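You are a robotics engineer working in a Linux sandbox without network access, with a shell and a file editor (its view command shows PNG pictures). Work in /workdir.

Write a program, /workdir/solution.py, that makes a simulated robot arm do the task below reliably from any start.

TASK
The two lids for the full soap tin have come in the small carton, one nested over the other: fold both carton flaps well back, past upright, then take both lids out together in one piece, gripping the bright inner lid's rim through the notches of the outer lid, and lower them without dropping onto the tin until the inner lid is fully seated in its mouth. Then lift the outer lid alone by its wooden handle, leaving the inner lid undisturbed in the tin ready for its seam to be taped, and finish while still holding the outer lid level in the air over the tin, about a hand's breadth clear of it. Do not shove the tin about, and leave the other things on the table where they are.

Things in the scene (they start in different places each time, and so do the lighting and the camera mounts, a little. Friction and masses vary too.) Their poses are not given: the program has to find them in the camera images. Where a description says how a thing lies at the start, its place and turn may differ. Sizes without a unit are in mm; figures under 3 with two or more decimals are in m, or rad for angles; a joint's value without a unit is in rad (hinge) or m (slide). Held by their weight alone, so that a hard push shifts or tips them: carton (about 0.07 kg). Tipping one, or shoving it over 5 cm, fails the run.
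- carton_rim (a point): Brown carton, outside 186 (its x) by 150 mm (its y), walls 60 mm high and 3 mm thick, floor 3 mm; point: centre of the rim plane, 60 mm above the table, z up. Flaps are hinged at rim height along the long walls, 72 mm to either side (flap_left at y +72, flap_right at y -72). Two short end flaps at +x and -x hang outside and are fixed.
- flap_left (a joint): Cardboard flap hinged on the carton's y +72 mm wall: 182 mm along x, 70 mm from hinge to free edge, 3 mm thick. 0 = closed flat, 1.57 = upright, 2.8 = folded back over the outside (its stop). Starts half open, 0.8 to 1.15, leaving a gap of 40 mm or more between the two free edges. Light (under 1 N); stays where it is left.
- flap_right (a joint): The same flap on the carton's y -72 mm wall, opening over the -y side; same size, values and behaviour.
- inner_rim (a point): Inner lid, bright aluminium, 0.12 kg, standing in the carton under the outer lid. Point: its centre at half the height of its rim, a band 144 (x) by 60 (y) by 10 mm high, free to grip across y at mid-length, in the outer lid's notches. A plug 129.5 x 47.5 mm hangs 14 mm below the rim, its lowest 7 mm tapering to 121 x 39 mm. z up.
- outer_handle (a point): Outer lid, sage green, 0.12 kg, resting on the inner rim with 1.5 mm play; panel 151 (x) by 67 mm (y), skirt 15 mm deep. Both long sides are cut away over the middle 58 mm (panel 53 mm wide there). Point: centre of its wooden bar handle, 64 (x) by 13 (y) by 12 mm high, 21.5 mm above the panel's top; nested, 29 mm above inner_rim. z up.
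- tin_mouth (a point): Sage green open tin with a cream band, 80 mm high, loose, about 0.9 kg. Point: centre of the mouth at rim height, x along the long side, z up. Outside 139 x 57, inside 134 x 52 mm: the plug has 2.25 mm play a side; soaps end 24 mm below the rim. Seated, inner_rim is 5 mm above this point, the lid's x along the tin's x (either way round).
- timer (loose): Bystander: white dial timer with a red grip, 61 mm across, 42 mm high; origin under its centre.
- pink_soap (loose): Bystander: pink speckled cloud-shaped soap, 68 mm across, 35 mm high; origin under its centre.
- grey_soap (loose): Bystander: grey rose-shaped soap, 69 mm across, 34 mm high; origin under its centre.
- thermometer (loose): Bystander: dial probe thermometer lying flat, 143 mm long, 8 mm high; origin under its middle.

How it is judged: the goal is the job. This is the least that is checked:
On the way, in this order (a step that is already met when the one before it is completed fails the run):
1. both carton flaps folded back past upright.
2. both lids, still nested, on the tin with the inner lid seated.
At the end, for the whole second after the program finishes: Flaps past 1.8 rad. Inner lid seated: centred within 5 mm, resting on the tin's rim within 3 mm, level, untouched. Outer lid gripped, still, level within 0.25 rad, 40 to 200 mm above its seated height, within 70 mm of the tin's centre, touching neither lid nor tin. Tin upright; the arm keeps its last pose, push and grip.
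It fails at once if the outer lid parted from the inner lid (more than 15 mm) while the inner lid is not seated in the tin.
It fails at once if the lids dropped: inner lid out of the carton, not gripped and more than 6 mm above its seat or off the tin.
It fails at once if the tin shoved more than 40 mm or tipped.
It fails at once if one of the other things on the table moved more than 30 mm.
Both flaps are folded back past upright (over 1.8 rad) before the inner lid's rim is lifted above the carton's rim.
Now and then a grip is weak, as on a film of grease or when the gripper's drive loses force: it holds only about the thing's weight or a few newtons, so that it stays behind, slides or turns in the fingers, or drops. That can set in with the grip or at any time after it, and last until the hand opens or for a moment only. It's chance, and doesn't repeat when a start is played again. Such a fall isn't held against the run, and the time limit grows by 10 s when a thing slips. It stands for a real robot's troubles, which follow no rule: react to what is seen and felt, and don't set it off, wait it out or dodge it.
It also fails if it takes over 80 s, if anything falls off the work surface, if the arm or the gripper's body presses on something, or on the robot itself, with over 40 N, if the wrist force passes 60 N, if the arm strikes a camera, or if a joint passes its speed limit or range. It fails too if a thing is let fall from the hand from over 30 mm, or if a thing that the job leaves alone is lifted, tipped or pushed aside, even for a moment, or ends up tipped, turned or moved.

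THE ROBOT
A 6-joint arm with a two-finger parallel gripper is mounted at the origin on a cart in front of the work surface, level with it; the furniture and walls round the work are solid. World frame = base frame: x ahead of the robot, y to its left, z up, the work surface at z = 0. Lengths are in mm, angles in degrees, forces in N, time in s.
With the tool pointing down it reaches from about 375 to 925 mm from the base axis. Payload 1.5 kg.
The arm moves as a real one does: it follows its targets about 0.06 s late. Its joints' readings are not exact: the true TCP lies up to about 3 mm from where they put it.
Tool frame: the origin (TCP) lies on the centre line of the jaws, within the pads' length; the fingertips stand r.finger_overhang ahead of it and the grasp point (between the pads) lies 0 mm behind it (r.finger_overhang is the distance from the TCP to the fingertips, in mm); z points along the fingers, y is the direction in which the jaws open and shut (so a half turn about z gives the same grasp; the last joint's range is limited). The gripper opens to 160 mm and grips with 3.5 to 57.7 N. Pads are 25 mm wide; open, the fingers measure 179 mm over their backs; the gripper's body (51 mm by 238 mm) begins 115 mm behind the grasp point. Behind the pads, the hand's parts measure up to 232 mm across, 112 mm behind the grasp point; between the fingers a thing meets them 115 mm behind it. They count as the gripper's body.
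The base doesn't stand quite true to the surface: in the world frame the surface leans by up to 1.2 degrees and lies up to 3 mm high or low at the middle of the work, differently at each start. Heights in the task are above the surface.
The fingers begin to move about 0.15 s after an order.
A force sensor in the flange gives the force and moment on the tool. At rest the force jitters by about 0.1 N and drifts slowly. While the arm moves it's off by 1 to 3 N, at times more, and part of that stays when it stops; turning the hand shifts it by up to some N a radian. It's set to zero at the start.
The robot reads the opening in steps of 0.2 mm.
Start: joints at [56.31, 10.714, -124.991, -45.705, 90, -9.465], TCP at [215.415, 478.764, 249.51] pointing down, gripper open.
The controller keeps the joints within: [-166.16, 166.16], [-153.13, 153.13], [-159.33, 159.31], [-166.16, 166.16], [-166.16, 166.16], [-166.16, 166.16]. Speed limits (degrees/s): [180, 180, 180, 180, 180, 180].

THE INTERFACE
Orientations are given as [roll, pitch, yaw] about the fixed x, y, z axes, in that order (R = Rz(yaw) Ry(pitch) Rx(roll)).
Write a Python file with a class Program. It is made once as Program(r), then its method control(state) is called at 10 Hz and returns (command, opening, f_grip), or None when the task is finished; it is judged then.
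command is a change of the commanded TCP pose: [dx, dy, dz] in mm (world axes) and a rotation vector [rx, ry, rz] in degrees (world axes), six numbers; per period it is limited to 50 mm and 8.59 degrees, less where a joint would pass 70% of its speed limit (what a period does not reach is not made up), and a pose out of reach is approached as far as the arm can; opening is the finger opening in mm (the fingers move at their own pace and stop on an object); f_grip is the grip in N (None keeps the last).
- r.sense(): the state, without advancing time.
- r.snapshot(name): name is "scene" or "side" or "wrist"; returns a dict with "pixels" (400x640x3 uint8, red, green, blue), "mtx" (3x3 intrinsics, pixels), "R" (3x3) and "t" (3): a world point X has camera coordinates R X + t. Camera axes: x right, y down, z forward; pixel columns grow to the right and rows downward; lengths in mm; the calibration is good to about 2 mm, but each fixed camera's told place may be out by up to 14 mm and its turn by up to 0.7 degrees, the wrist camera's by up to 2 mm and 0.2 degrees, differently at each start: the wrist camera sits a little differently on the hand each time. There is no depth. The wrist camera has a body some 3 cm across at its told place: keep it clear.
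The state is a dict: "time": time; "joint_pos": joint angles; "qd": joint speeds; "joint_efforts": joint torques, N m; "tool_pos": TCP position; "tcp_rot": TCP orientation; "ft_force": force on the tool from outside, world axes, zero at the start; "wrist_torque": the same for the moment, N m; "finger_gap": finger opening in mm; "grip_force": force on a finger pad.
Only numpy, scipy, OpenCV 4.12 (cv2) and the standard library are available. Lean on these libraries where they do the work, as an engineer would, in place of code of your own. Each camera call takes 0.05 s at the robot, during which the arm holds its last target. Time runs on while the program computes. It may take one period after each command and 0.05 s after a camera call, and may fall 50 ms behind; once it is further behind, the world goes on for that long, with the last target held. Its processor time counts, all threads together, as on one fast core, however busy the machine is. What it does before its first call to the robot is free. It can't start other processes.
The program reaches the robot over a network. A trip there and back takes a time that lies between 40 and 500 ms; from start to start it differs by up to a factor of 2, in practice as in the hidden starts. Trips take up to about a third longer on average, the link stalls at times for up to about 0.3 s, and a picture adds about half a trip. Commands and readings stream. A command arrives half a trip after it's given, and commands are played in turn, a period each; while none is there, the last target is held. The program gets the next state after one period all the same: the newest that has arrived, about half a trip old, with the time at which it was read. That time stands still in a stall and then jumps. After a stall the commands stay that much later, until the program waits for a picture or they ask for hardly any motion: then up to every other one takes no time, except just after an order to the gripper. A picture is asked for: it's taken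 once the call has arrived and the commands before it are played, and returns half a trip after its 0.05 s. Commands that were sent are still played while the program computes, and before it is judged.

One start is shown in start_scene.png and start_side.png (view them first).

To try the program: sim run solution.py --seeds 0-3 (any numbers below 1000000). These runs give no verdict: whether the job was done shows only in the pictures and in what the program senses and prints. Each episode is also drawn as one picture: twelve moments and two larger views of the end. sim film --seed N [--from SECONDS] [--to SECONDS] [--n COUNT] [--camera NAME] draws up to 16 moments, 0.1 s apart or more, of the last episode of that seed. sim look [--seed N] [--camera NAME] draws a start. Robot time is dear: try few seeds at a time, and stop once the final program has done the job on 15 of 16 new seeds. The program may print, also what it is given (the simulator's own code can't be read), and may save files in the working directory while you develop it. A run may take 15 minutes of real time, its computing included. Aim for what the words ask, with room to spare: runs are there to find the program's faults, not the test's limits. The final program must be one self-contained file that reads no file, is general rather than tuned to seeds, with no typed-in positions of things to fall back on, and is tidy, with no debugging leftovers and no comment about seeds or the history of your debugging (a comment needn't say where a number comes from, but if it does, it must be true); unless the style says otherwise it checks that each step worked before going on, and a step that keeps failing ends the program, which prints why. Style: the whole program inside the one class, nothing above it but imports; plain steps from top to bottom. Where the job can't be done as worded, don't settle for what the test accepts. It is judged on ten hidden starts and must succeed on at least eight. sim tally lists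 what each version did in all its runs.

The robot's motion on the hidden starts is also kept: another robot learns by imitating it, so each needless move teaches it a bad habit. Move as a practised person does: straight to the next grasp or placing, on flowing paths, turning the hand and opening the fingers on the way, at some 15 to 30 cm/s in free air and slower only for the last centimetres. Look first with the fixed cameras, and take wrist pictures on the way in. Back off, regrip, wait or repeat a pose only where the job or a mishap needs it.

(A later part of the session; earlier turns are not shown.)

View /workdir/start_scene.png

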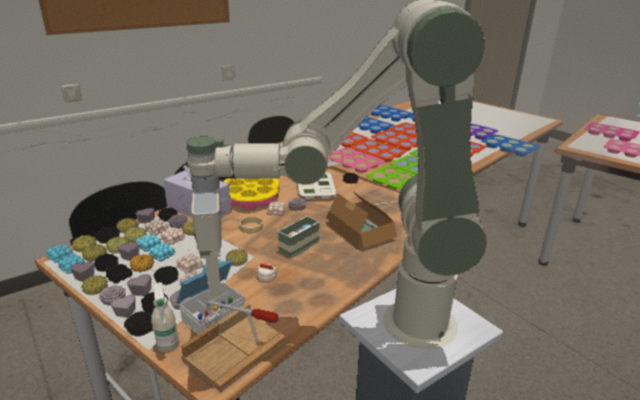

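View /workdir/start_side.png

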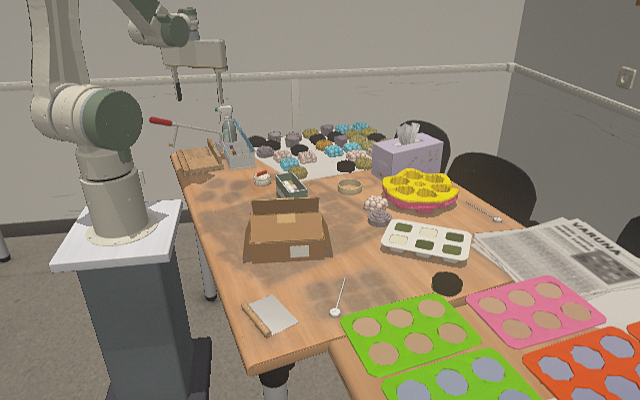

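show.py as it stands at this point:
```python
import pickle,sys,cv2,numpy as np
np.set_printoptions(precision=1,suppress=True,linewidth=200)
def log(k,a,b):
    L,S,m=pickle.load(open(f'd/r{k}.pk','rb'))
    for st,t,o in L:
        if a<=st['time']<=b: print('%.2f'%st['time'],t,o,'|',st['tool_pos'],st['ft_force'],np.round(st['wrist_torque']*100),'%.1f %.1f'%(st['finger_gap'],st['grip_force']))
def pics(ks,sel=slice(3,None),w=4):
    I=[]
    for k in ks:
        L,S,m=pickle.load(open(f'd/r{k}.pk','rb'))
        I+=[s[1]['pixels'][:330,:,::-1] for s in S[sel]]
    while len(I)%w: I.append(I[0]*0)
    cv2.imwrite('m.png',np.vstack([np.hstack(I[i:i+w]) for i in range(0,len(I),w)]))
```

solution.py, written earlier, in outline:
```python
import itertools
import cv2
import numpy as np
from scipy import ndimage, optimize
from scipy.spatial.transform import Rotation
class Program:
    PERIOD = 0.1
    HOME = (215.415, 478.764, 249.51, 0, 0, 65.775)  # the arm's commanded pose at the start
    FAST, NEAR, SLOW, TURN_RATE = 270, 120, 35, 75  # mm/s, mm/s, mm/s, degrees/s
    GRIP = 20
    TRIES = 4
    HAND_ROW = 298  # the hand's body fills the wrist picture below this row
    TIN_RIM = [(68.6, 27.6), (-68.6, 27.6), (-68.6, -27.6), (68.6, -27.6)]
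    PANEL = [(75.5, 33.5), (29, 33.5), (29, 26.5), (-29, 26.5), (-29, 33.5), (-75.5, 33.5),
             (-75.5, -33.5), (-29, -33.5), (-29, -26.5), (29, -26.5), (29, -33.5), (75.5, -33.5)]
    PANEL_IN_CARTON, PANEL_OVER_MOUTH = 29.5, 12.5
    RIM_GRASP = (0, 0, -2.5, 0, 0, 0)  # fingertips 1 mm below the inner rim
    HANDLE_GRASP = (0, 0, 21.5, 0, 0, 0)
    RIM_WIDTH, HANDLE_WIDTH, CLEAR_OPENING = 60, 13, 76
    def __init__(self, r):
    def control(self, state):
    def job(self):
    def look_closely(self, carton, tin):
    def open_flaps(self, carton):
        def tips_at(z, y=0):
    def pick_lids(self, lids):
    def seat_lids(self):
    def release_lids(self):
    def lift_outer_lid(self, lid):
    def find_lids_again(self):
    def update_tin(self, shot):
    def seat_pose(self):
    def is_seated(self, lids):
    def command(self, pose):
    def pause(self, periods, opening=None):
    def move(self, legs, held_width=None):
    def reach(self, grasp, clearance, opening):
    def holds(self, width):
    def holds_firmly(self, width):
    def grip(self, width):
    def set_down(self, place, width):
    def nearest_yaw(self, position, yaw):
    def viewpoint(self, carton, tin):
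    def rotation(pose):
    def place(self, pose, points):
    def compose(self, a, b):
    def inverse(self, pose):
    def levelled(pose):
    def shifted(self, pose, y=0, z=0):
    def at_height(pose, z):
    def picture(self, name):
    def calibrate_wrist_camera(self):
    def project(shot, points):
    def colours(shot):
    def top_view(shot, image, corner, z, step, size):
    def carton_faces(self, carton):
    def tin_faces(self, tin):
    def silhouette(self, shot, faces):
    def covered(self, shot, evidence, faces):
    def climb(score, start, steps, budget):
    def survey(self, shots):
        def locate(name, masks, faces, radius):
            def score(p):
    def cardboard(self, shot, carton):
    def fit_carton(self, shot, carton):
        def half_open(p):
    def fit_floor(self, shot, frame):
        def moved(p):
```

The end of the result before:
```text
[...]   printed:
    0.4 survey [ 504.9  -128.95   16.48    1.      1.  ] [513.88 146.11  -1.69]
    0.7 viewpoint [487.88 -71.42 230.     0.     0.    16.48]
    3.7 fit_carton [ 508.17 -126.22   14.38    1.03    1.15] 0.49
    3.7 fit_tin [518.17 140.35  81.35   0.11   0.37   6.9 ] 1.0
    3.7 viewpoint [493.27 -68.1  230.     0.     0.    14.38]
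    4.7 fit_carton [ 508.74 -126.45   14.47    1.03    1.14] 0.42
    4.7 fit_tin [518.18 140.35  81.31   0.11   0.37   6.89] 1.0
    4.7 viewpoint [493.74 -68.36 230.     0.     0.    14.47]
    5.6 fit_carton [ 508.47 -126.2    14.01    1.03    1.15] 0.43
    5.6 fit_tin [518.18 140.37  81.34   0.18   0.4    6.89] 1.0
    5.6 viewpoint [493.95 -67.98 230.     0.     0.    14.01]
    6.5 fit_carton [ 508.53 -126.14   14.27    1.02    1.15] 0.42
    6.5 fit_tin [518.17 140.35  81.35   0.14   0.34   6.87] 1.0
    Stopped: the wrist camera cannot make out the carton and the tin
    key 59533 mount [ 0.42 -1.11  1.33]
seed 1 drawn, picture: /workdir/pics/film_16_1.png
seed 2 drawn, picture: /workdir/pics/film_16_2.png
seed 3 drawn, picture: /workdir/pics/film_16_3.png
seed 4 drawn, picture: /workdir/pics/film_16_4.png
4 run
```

```bash
cd /workdir; python3 -c "
from show import *
log(58582,4.2,5.6); print(); log(58582,9.7,11.6);print(); log(59905,10.7,12.4);print();log(59921,4.3,5.6);print();log(59921,9.8,16); pics([59921,59533],w=3)"; cat > t6.py <<'E'
import pickle,cv2,numpy as np
from solution import *
P=Program(None)
n,s,st,P.target=pickle.load(open(f'd/r59533.pk','rb'))[1][3]
c=np.array([504.9,-128.95,16.48,1,1]); w,g,l=P.colours(s); e=P.cardboard(s,c)
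cm=lambda a,lo,hi:cv2.applyColorMap(np.clip((a-lo)/(hi-lo)*255,0,255).astype(np.uint8),cv2.COLORMAP_TURBO)
cv2.imwrite('w.png',np.vstack([np.hstack([cm(w,.3,.8),cm(g,-.03,.07)]),np.hstack([cm(e,-1,1),cm(l,3,5.5)])]))
E
python3 t6.py
```

View /workdir/m.png

View /workdir/w.png

```text
4.25 [601.5 128.5  90.5   0.    0.   28.6] 0 | [603.3 127.2 118.3] [-3.1 -1.8 -0.5] [-2.  4.  0.] 0.5 0.0
4.36 [601.1 129.1  85.1   0.    0.   28.6] 160 | [602.6 127.1 101.9] [-2.2 -1.4  0.8] [-6.  6.  0.] 0.5 0.0
4.43 [601.  129.4  86.8   0.    0.   28.6] 160 | [602.  127.6  92.3] [-3.1 -1.5 -0.3] [-4.  6. -1.] 0.5 0.0
4.55 [601.  129.4  94.3   0.    0.   28.6] 160 | [600.5 128.4  82.5] [-3.  -1.1 -1.1] [-5. 11. -1.] 0.5 0.0
4.66 [601.  129.4 101.5   0.    0.   28.6] 160 | [600.4 129.1  83.2] [-3.1 -1.5 -1.3] [-4.  9.  0.] 8.8 0.0
4.74 [601.  129.4 104.    0.    0.   28.6] 160 | [600.7 129.2  89.1] [-2.6 -1.1 -1.6] [-6. 10. -0.] 24.0 0.0
4.84 [601.  129.4 101.4   0.    0.   28.6] 160 | [601.9 129.3  99.6] [-2.2 -1.1  0.1] [-12.  -1.  -0.] 44.1 0.1
4.95 [601.  129.4  97.1   0.    0.   28.6] 160 | [602.6 129.6 106.3] [-3.4 -1.9  1.9] [-11.  10.   1.] 66.1 0.8
5.04 [601.  129.4  94.3   0.    0.   28.6] 160 | [602.6 129.7 105.7] [-2.8 -0.6  2.1] [ 0. -2.  1.] 84.5 0.6
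5.15 [601.  129.4  93.2   0.    0.   28.6] 160 | [601.7 129.6  99.7] [-2.5 -0.9  1.5] [-2.  1.  1.] 106.7 0.4
5.26 [601.  129.4  93.    0.    0.   28.6] 160 | [600.6 129.4  94.1] [-3.3 -0.6  0.9] [-7.  7.  2.] 128.7 1.0
5.35 [601.  129.4  93.    0.    0.   28.6] 160 | [600.3 129.5  92.3] [-2.7 -1.  -0.9] [ 4. -5.  2.] 147.1 0.8
5.45 [601.  129.4  93.    0.    0.   28.6] 76 | [600.3 129.4  92.1] [-3.4 -1.2 -0.1] [-4. 13.  0.] 158.2 0.5
5.55 [601.  129.4  93.    0.    0.   28.6] 76 | [600.6 129.4  92.3] [-2.9 -1.  -0.1] [-3.  1.  1.] 159.9 0.5

9.82 [ 468.2 -130.5  116.8    0.     0.    70.1] 55 | [ 468.9 -131.   122.7] [ 0.4  0.4 -2. ] [ 0. -0.  0.] 59.8 20.0
9.92 [ 468.2 -130.4  111.5    0.     0.    70.1] 55 | [ 469.2 -131.   122.4] [ 0.1  0.3 -1.8] [-2. -2.  0.] 59.8 20.0
10.03 [ 468.2 -130.4  106.1    0.     0.    70.1] 55 | [ 469.3 -130.9  119.2] [ 0.8  0.1 -1.6] [-3. -4. -0.] 59.8 20.0
10.12 [ 468.2 -130.4  101.9    0.     0.    70.1] 55 | [ 468.8 -130.6  113.9] [ 0.9  0.4 -1. ] [ 2. -2. -0.] 59.8 20.0
10.22 [ 468.2 -130.4   98.3    0.     0.    70.1] 55 | [ 468.2 -130.4  107.5] [ 0.5  0.  -2.1] [-1.  4. -0.] 59.8 20.0
10.32 [ 468.2 -130.4   94.8    0.     0.    70.1] 55 | [ 467.7 -130.3  102.2] [ 0.4 -0.5 -2.1] [-4.  7. -0.] 59.8 20.0
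10.43 [ 468.2 -130.4   91.9    0.     0.    70.1] 55 | [ 468.1 -130.4   99.2] [-0.   0.2 -1.7] [-3.  5.  1.] 59.8 20.0
10.53 [ 468.2 -130.4   90.1    0.     0.    70.1] 55 | [ 468.5 -130.6   96.3] [ 0.1 -0.1 -1.9] [-3.  3.  0.] 59.8 20.0
10.63 [ 468.2 -130.4   89.6    0.     0.    70.1] 55 | [ 468.2 -130.4   92.6] [ 0.4  0.1 -2.8] [-3.  5. -0.] 59.8 20.0
10.73 [ 468.2 -130.4   90.8    0.     0.    70.1] 55 | [ 469.1 -130.5   91.3] [-0.7  0.2  3.4] [33. 26.  4.] 59.8 20.0
10.82 [ 468.2 -130.4   90.8    0.     0.    70.1] 70 | [ 469.9 -130.7   91.3] [-3.7  2.1 12.1] [ 79. 120.  -0.] 59.8 20.1
10.92 [ 468.2 -130.4   90.8    0.     0.    70.1] 70 | [ 469.9 -130.8   91.3] [-0.4  0.5  5.5] [34. 31. -0.] 59.8 20.0
11.03 [ 468.2 -130.4   90.8    0.     0.    70.1] 70 | [ 469.3 -130.5   91.3] [0.7 0.1 1.1] [11. -5. -2.] 59.8 20.0
11.12 [ 468.4 -130.4   92.8    0.     0.    70.1] 70 | [ 468.6 -130.5   90.9] [ 0.5  0.8 -0.5] [ 2.  2. -1.] 65.1 0.0
11.39 [ 468.6 -130.5   98.7    0.     0.    70.1] 70 | [ 468.2 -130.3   90.6] [ 0.8 -0.  -0.2] [-3.  1. -1.] 70.0 0.0
11.50 [ 468.9 -130.6  106.8    0.     0.    70.2] 24 | [ 467.5 -130.    91.7] [ 0.6 -0.  -0.6] [-2. -0. -1.] 70.0 0.0
11.59 [ 469.  -130.6  112.8    0.     0.    70.2] 24 | [ 466.7 -129.7   96.2] [-1.1  0.4 -1.2] [-3.  7. -0.] 70.0 0.0

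10.77 [450.5  -1.9 115.4   0.    0.   41.1] 55 | [451.1  -2.  120.7] [ 0.2  0.1 -2.3] [14. -5. -1.] 59.8 20.0
10.88 [450.2  -2.1 110.1   0.    0.   41.1] 55 | [451.1  -2.1 120.8] [-1.  -0.4 -2.3] [ 8.  3. -1.] 59.8 20.0
10.99 [450.   -2.3 104.7   0.    0.   41.1] 55 | [452.2  -2.4 119.5] [ 0.2 -0.9 -1.3] [ 2. -3. -1.] 59.8 20.0
11.07 [449.9  -2.4 100.5   0.    0.   41.1] 55 | [451.4  -2.5 115.3] [-0.5 -1.2 -1.1] [-6.  4. -1.] 59.8 20.0
11.17 [449.9  -2.4  96.9   0.    0.   41.1] 55 | [450.2  -2.2 109.3] [-1.1 -0.5 -2.8] [-1.  6. -1.] 59.8 20.0
11.28 [449.9  -2.4  93.5   0.    0.   41.1] 55 | [449.8  -2.1 103. ] [-1.  -0.4 -1.9] [-3. -1. -1.] 59.8 20.0
11.38 [449.9  -2.4  90.6   0.    0.   41.1] 55 | [449.7  -1.8  99.2] [-0.6 -1.  -2.5] [ 6. -2. -1.] 59.8 20.0
11.49 [449.9  -2.4  88.9   0.    0.   41.1] 55 | [450.1  -2.   95.6] [-0.6 -0.8 -2.3] [ 3. -1. -1.] 59.8 20.0
11.59 [449.9  -2.4  88.3   0.    0.   41.1] 55 | [450.1  -2.2  92.4] [-0.5 -0.7 -2.1] [ 3.  1. -2.] 59.8 20.0
11.68 [449.9  -2.4  90.9   0.    0.   41.1] 55 | [451.8  -2.3  91.4] [-3.7 -0.8 11.5] [49. 88.  3.] 59.8 20.0
11.79 [449.9  -2.4  90.9   0.    0.   41.1] 70 | [453.3  -2.5  91.5] [-4.3 -0.4 19.2] [ 62. 128.   5.] 59.8 20.1
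11.88 [449.9  -2.4  90.9   0.    0.   41.1] 70 | [453.5  -2.5  91.5] [-4.7 -0.3 20.6] [ 65. 141.   5.] 59.8 20.1
11.99 [449.9  -2.4  90.9   0.    0.   41.1] 70 | [451.2  -2.4  91.6] [-1.4 -1.1  1.1] [12. -1. -4.] 59.8 20.0
12.07 [450.1  -2.2  92.9   0.    0.   41.1] 70 | [450.9  -2.1  91.5] [ 0.3 -0.7  0.2] [ 27. -12.   1.] 59.8 20.0

4.37 [596.7  -7.5  92.2   0.    0.    8. ] 0 | [598.4  -9.5 123.4] [ 0.5 -2.3  0.2] [-3.  1. -1.] 0.5 0.0
4.47 [596.5  -6.7  85.9   0.    0.    8. ] 160 | [597.5  -9.3 107.5] [-0.4 -0.9  0.6] [-3.  6. -1.] 0.5 0.0
4.57 [596.5  -6.3  86.4   0.    0.    8. ] 160 | [597.8  -8.8  95.8] [ 0.  -1.1 -0.2] [-4.  3. -1.] 0.5 0.0
4.67 [596.5  -6.3  93.    0.    0.    8. ] 160 | [596.4  -7.6  85.1] [-0.3 -1.4 -1.5] [-4.  7. -2.] 0.5 0.0
4.78 [596.5  -6.3 100.4   0.    0.    8. ] 160 | [595.8  -6.6  83. ] [-0.9 -1.5 -2. ] [-3. 10. -1.] 6.0 0.0
4.87 [596.5  -6.3 103.6   0.    0.    8. ] 160 | [596.3  -6.4  87.5] [-0.  -0.7 -2. ] [-3.  4. -1.] 22.4 0.0
4.97 [596.5  -6.3 101.9   0.    0.    8. ] 160 | [597.2  -6.6  98. ] [-0.  -1.5 -0.6] [-10.  -0.  -0.] 44.1 0.1
5.08 [596.5  -6.3  97.8   0.    0.    8. ] 160 | [597.6  -6.2 104.9] [ 0.6 -1.6  1.3] [ 3. 20. -1.] 64.4 0.7
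5.17 [596.5  -6.3  94.7   0.    0.    8. ] 160 | [598.2  -6.3 105.8] [ 1.1 -1.5  1.5] [ 2. -6. -1.] 84.5 0.6
5.27 [596.5  -6.3  93.3   0.    0.    8. ] 160 | [597.4  -6.2 101.7] [ 0.8 -1.4  0.4] [-0.  3. -1.] 103.3 0.4
5.38 [596.5  -6.3  93.    0.    0.    8. ] 160 | [596.7  -6.5  95.8] [ 0.8 -2.6  0.8] [-18.  -2.  -1.] 125.2 0.6
5.47 [596.5  -6.3  93.    0.    0.    8. ] 160 | [596.4  -6.1  93. ] [ 1.2 -1.6 -0.6] [-11. -21.   6.] 145.5 0.8
5.58 [596.5  -6.3  93.    0.    0.    8. ] 76 | [595.9  -6.   92.1] [ 0.5 -1.2 -0.5] [ 5. -0. -1.] 158.0 0.5

9.83 [ 479.9 -265.   109.     0.     0.    35.6] 55 | [ 479.8 -265.   113.9] [ 0.7 -1.  -2.4] [-2. -6. -0.] 59.8 20.0
9.94 [ 480.  -265.   103.7    0.     0.    35.6] 55 | [ 480.2 -265.   114. ] [ 0.4 -0.8 -1.8] [-1. -2. -0.] 59.8 20.0
10.05 [ 480.  -264.9   98.3    0.     0.    35.6] 55 | [ 481.  -265.6  112.1] [ 0.7 -0.2 -2.2] [-1. -5. -1.] 59.8 20.0
10.15 [ 480.  -264.9   94.     0.     0.    35.6] 55 | [ 481.  -265.6  106.7] [ 0.6 -1.  -2.1] [-3. -4. -1.] 59.8 20.0
10.24 [ 480.  -264.9   90.5    0.     0.    35.6] 55 | [ 480.1 -265.   100.4] [ 0.8 -1.5 -2.7] [-0.  2. -1.] 59.8 20.0
10.33 [ 480.  -264.9   87.     0.     0.    35.6] 55 | [ 479.7 -264.7   95.2] [-0.1 -1.1 -2.8] [-1.  2. -0.] 59.8 20.0
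10.45 [ 480.  -264.9   84.     0.     0.    35.6] 55 | [ 480.  -264.9   91.1] [-0.4 -0.7 -2.6] [-1.  1.  0.] 59.8 20.0
10.55 [ 480.  -264.9   82.3    0.     0.    35.6] 55 | [ 480.3 -265.1   88.2] [ 0.2 -0.5 -2. ] [-1. -1. -1.] 59.8 20.0
10.65 [ 480.  -264.9   81.7    0.     0.    35.6] 55 | [ 480.1 -264.9   84.9] [-0.3 -0.7 -3.2] [-1.  2. -1.] 59.8 20.0
10.75 [ 480.  -264.9   81.2    0.     0.    35.6] 55 | [ 480.3 -265.1   83. ] [-0.6  0.2  0.9] [10. 16.  0.] 59.8 20.0
10.84 [ 480.  -264.9   82.4    0.     0.    35.6] 55 | [ 480.9 -265.6   82.9] [-0.6  0.1  3. ] [ 8. 13. -1.] 59.8 20.0
10.95 [ 480.  -264.9   82.4    0.     0.    35.6] 70 | [ 481.2 -265.9   82.9] [-1.3  0.7  5.8] [13. 23. -2.] 59.8 20.0
11.05 [ 480.  -264.9   82.4    0.     0.    35.6] 70 | [ 481.2 -265.9   82.9] [ 1.2 -1.2  2.2] [-24. -26.  -0.] 59.8 20.0
11.08 [ 480.  -264.9   82.4    0.     0.    35.6] 70 | [ 481.  -265.7   82.9] [ 1.1 -0.9  0.6] [-19. -21.   0.] 59.8 20.0
11.26 [ 480.1 -265.2   86.9    0.3   -0.1   35.6] 76 | [ 479.7 -264.6   81.8] [ 0.1 -0.4 -1.1] [ 2.  3. -1.] 66.5 0.0
11.52 [ 480.5 -266.1   98.9    1.3   -0.4   35.6] 76 | [ 479.5 -264.5   81.9] [ 0.6 -0.9 -0.2] [-5. -3. -0.] 70.0 0.0
11.61 [ 480.9 -267.1  111.9    2.5   -0.8   35.6] 76 | [ 477.8 -262.6   82.9] [-0.3 -0.  -1.8] [ 2.  8. -1.] 70.0 0.0
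11.71 [ 481.1 -267.5  116.4    3.4   -1.    35.7] 76 | [ 477.6 -262.5   91.9] [-0.9  0.3 -1.7] [-2. 11. -0.] 74.4 0.0
11.82 [ 481.  -267.1  109.7    3.7   -1.1   35.7] 76 | [ 480.1 -265.   108.7] [-0.4 -0.7 -2.3] [-5.  3. -1.] 75.8 0.0
11.92 [ 480.7 -266.4   99.     3.7   -1.1   35.7] 76 | [ 482.9 -267.6  118.9] [ 1.9 -0.7  0.5] [-8. -9. -1.] 76.0 0.0
12.02 [ 480.6 -265.9   91.1    3.7   -1.1   35.7] 76 | [ 483.3 -267.8  115.7] [ 2.  -1.3  1.7] [-11. -13.  -1.] 76.0 0.0
12.12 [ 480.5 -265.6   86.8    3.7   -1.1   35.7] 76 | [ 480.9 -266.1  102.1] [ 1.2 -0.6  1.1] [-13.  -7.  -1.] 76.0 0.0
12.22 [ 480.4 -265.5   85.3    3.7   -1.1   35.7] 76 | [ 478.6 -264.3   90.1] [-0.9 -0.9 -0.6] [-8.  3. -1.] 76.0 0.0
12.32 [ 480.4 -265.5   85.2    3.7   -1.1   35.7] 76 | [ 479.  -264.6   85.2] [-0.2 -0.6 -0.6] [-10.   1.  -0.] 76.0 0.0
12.42 [ 480.4 -265.5   85.2    3.7   -1.1   35.7] 55 | [ 479.8 -265.2   84.6] [-0.1 -0.5 -0.3] [-10.   2.  -1.] 76.0 0.0
12.52 [ 480.4 -265.5   85.2    3.7   -1.1   35.7] 55 | [ 480.5 -265.7   85.1] [-0.  -0.8 -0.1] [-10.  -0.  -1.] 76.0 0.0
12.61 [ 480.4 -265.5   85.2    3.7   -1.1   35.7] 55 | [ 480.4 -265.6   85. ] [-0.  -0.3 -0.6] [-9. -0. -1.] 76.0 0.0
12.72 [ 480.4 -265.5   85.2    3.7   -1.1   35.7] 55 | [ 480.5 -265.7   85.2] [-0.1 -0.4 -0.3] [-9. -0. -1.] 69.1 0.0
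12.81 [ 480.5 -265.6   86.4    3.7   -1.1   35.7] 55 | [ 480.5 -265.7   85.2] [ 0.3 -0.7 -0.9] [-19. -11.  -0.] 59.8 20.0
12.91 [ 480.5 -265.8   90.8    3.7   -1.1   35.7] 55 | [ 480.4 -265.6   85.2] [ 0.4 -0.6 -1. ] [-20. -11.  -1.] 59.8 20.0
12.99 [ 480.6 -265.9  101.9    3.7   -1.1   35.7] 55 | [ 480.2 -265.5   85.3] [ 0.3 -0.5 -3. ] [-14.  -5.  -1.] 59.8 19.9
13.12 [ 480.4 -265.8  118.1    3.1   -0.9   35.7] 55 | [ 479.  -264.6   87.6] [-0.6 -0.9 -3.8] [-14.   4.   0.] 59.8 19.9
13.21 [ 480.2 -265.5  129.8    1.8   -0.6   35.6] 55 | [ 478.1 -263.9   94.3] [-1.3  0.2 -5.2] [-10.   9.  -0.] 59.8 19.9
13.32 [ 479.9 -265.2  130.1    0.6   -0.2   35.6] 55 | [ 479.2 -265.6  111.4] [-1.4 -2.4 -2.5] [-18.   5.  -1.] 59.8 19.9
13.41 [ 479.8 -265.   122.2    0.     0.    35.6] 55 | [ 481.8 -267.6  128. ] [ 1.7 -2.3  0.2] [-20. -22.  -1.] 59.8 19.9
13.52 [ 479.8 -265.   115.5    0.     0.    35.6] 55 | [ 482.4 -267.   134.9] [ 2.3 -1.3 -0.8] [ -8. -25.  -1.] 59.8 19.9
13.62 [ 479.8 -265.   113.7    0.     0.    35.6] 55 | [ 480.7 -265.1  128.1] [ 1.3 -1.1 -2.2] [  3. -13.  -1.] 59.8 19.9
13.72 [ 479.8 -265.   112.5    0.     0.    35.6] 55 | [ 478.5 -263.8  117.2] [-1.  -0.6 -4. ] [ 6. 10. -0.] 59.8 19.9
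14.00 [ 479.8 -265.   109.1    0.     0.    35.6] 55 | [ 479.5 -264.8  113.4] [-0.1 -0.3 -2.5] [ 1.  2. -0.] 59.8 19.9
14.08 [ 479.8 -265.   103.9    0.     0.    35.6] 55 | [ 480.  -265.3  113.7] [-0.3 -0.3 -2.2] [-2. -0. -1.] 59.8 19.9
14.19 [ 479.8 -265.1   98.8    0.     0.    35.6] 55 | [ 480.9 -265.8  111.7] [ 0.8 -0.6 -2.1] [-0. -6. -0.] 59.8 19.9
14.28 [ 479.8 -265.1   94.8    0.     0.    35.6] 55 | [ 480.9 -266.   107.5] [ 0.5 -0.6 -2.2] [-3. -2. -0.] 59.8 19.9
14.38 [ 479.8 -265.1   91.3    0.     0.    35.6] 55 | [ 479.9 -265.3  100.3] [ 0.3 -0.6 -2.1] [-0.  1. -1.] 59.8 19.9
14.48 [ 479.8 -265.1   87.9    0.     0.    35.6] 55 | [ 479.5 -265.    95.2] [ 0.2 -0.4 -3.1] [ 0.  4. -0.] 59.8 19.9
14.59 [ 479.8 -265.1   85.3    0.     0.    35.6] 55 | [ 479.8 -265.2   91.8] [ 0.  -0.8 -2.2] [-2.  1. -1.] 59.8 19.9
14.69 [ 479.8 -265.1   83.8    0.     0.    35.6] 55 | [ 480.  -265.3   88.8] [ 0.  -0.7 -2.5] [-2. -1. -0.] 59.8 19.9
14.80 [ 479.8 -265.1   83.4    0.     0.    35.6] 55 | [ 481.  -265.7   87.1] [-1.9 -0.   6.7] [65. 54.  3.] 59.8 19.9
14.89 [ 479.8 -265.1   86.5    0.     0.    35.6] 55 | [ 481.9 -266.3   87. ] [-6.8  3.6 19.6] [169. 192.   0.] 59.8 19.9
14.93 [ 479.8 -265.1   86.5    0.     0.    35.6] 70 | [ 482.3 -266.6   86.9] [-6.6  3.3 21.7] [173. 194.   1.] 59.8 19.9
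14.93 [ 479.8 -265.1   86.5    0.     0.    35.6] 70 | [ 482.3 -266.6   86.9] [-6.6  3.3 21.7] [173. 194.   1.] 59.8 19.9
15.19 [ 479.8 -265.1   86.5    0.     0.    35.6] 70 | [ 480.6 -265.2   87. ] [ 1.  -0.6 -0.3] [14. -2.  3.] 59.8 19.9
15.29 [ 479.9 -265.1   88.5    0.     0.    35.6] 70 | [ 480.5 -265.3   86.9] [ 0.4 -1.   0.3] [ 9. -3.  0.] 59.8 19.9
15.68 [ 480.  -265.1   94.     0.     0.    35.6] 70 | [ 479.8 -265.2   86.5] [ 0.8 -0.8  0. ] [-2. -0. -1.] 70.0 0.0
15.78 [ 480.1 -265.2  101.     0.     0.    35.6] 24 | [ 479.1 -264.5   87.1] [ 0.9 -0.9 -0.8] [-2.  0. -1.] 70.0 0.0
15.87 [ 480.2 -265.2  106.     0.     0.    35.6] 24 | [ 478.5 -264.2   90.8] [-0.2 -0.9 -1.8] [-1.  7. -1.] 70.0 0.0
15.97 [ 480.2 -265.2  107.6    0.     0.    35.6] 24 | [ 479.1 -264.7   97.9] [ 0.5 -1.8 -1.7] [-4.  6. -0.] 70.0 0.0
```

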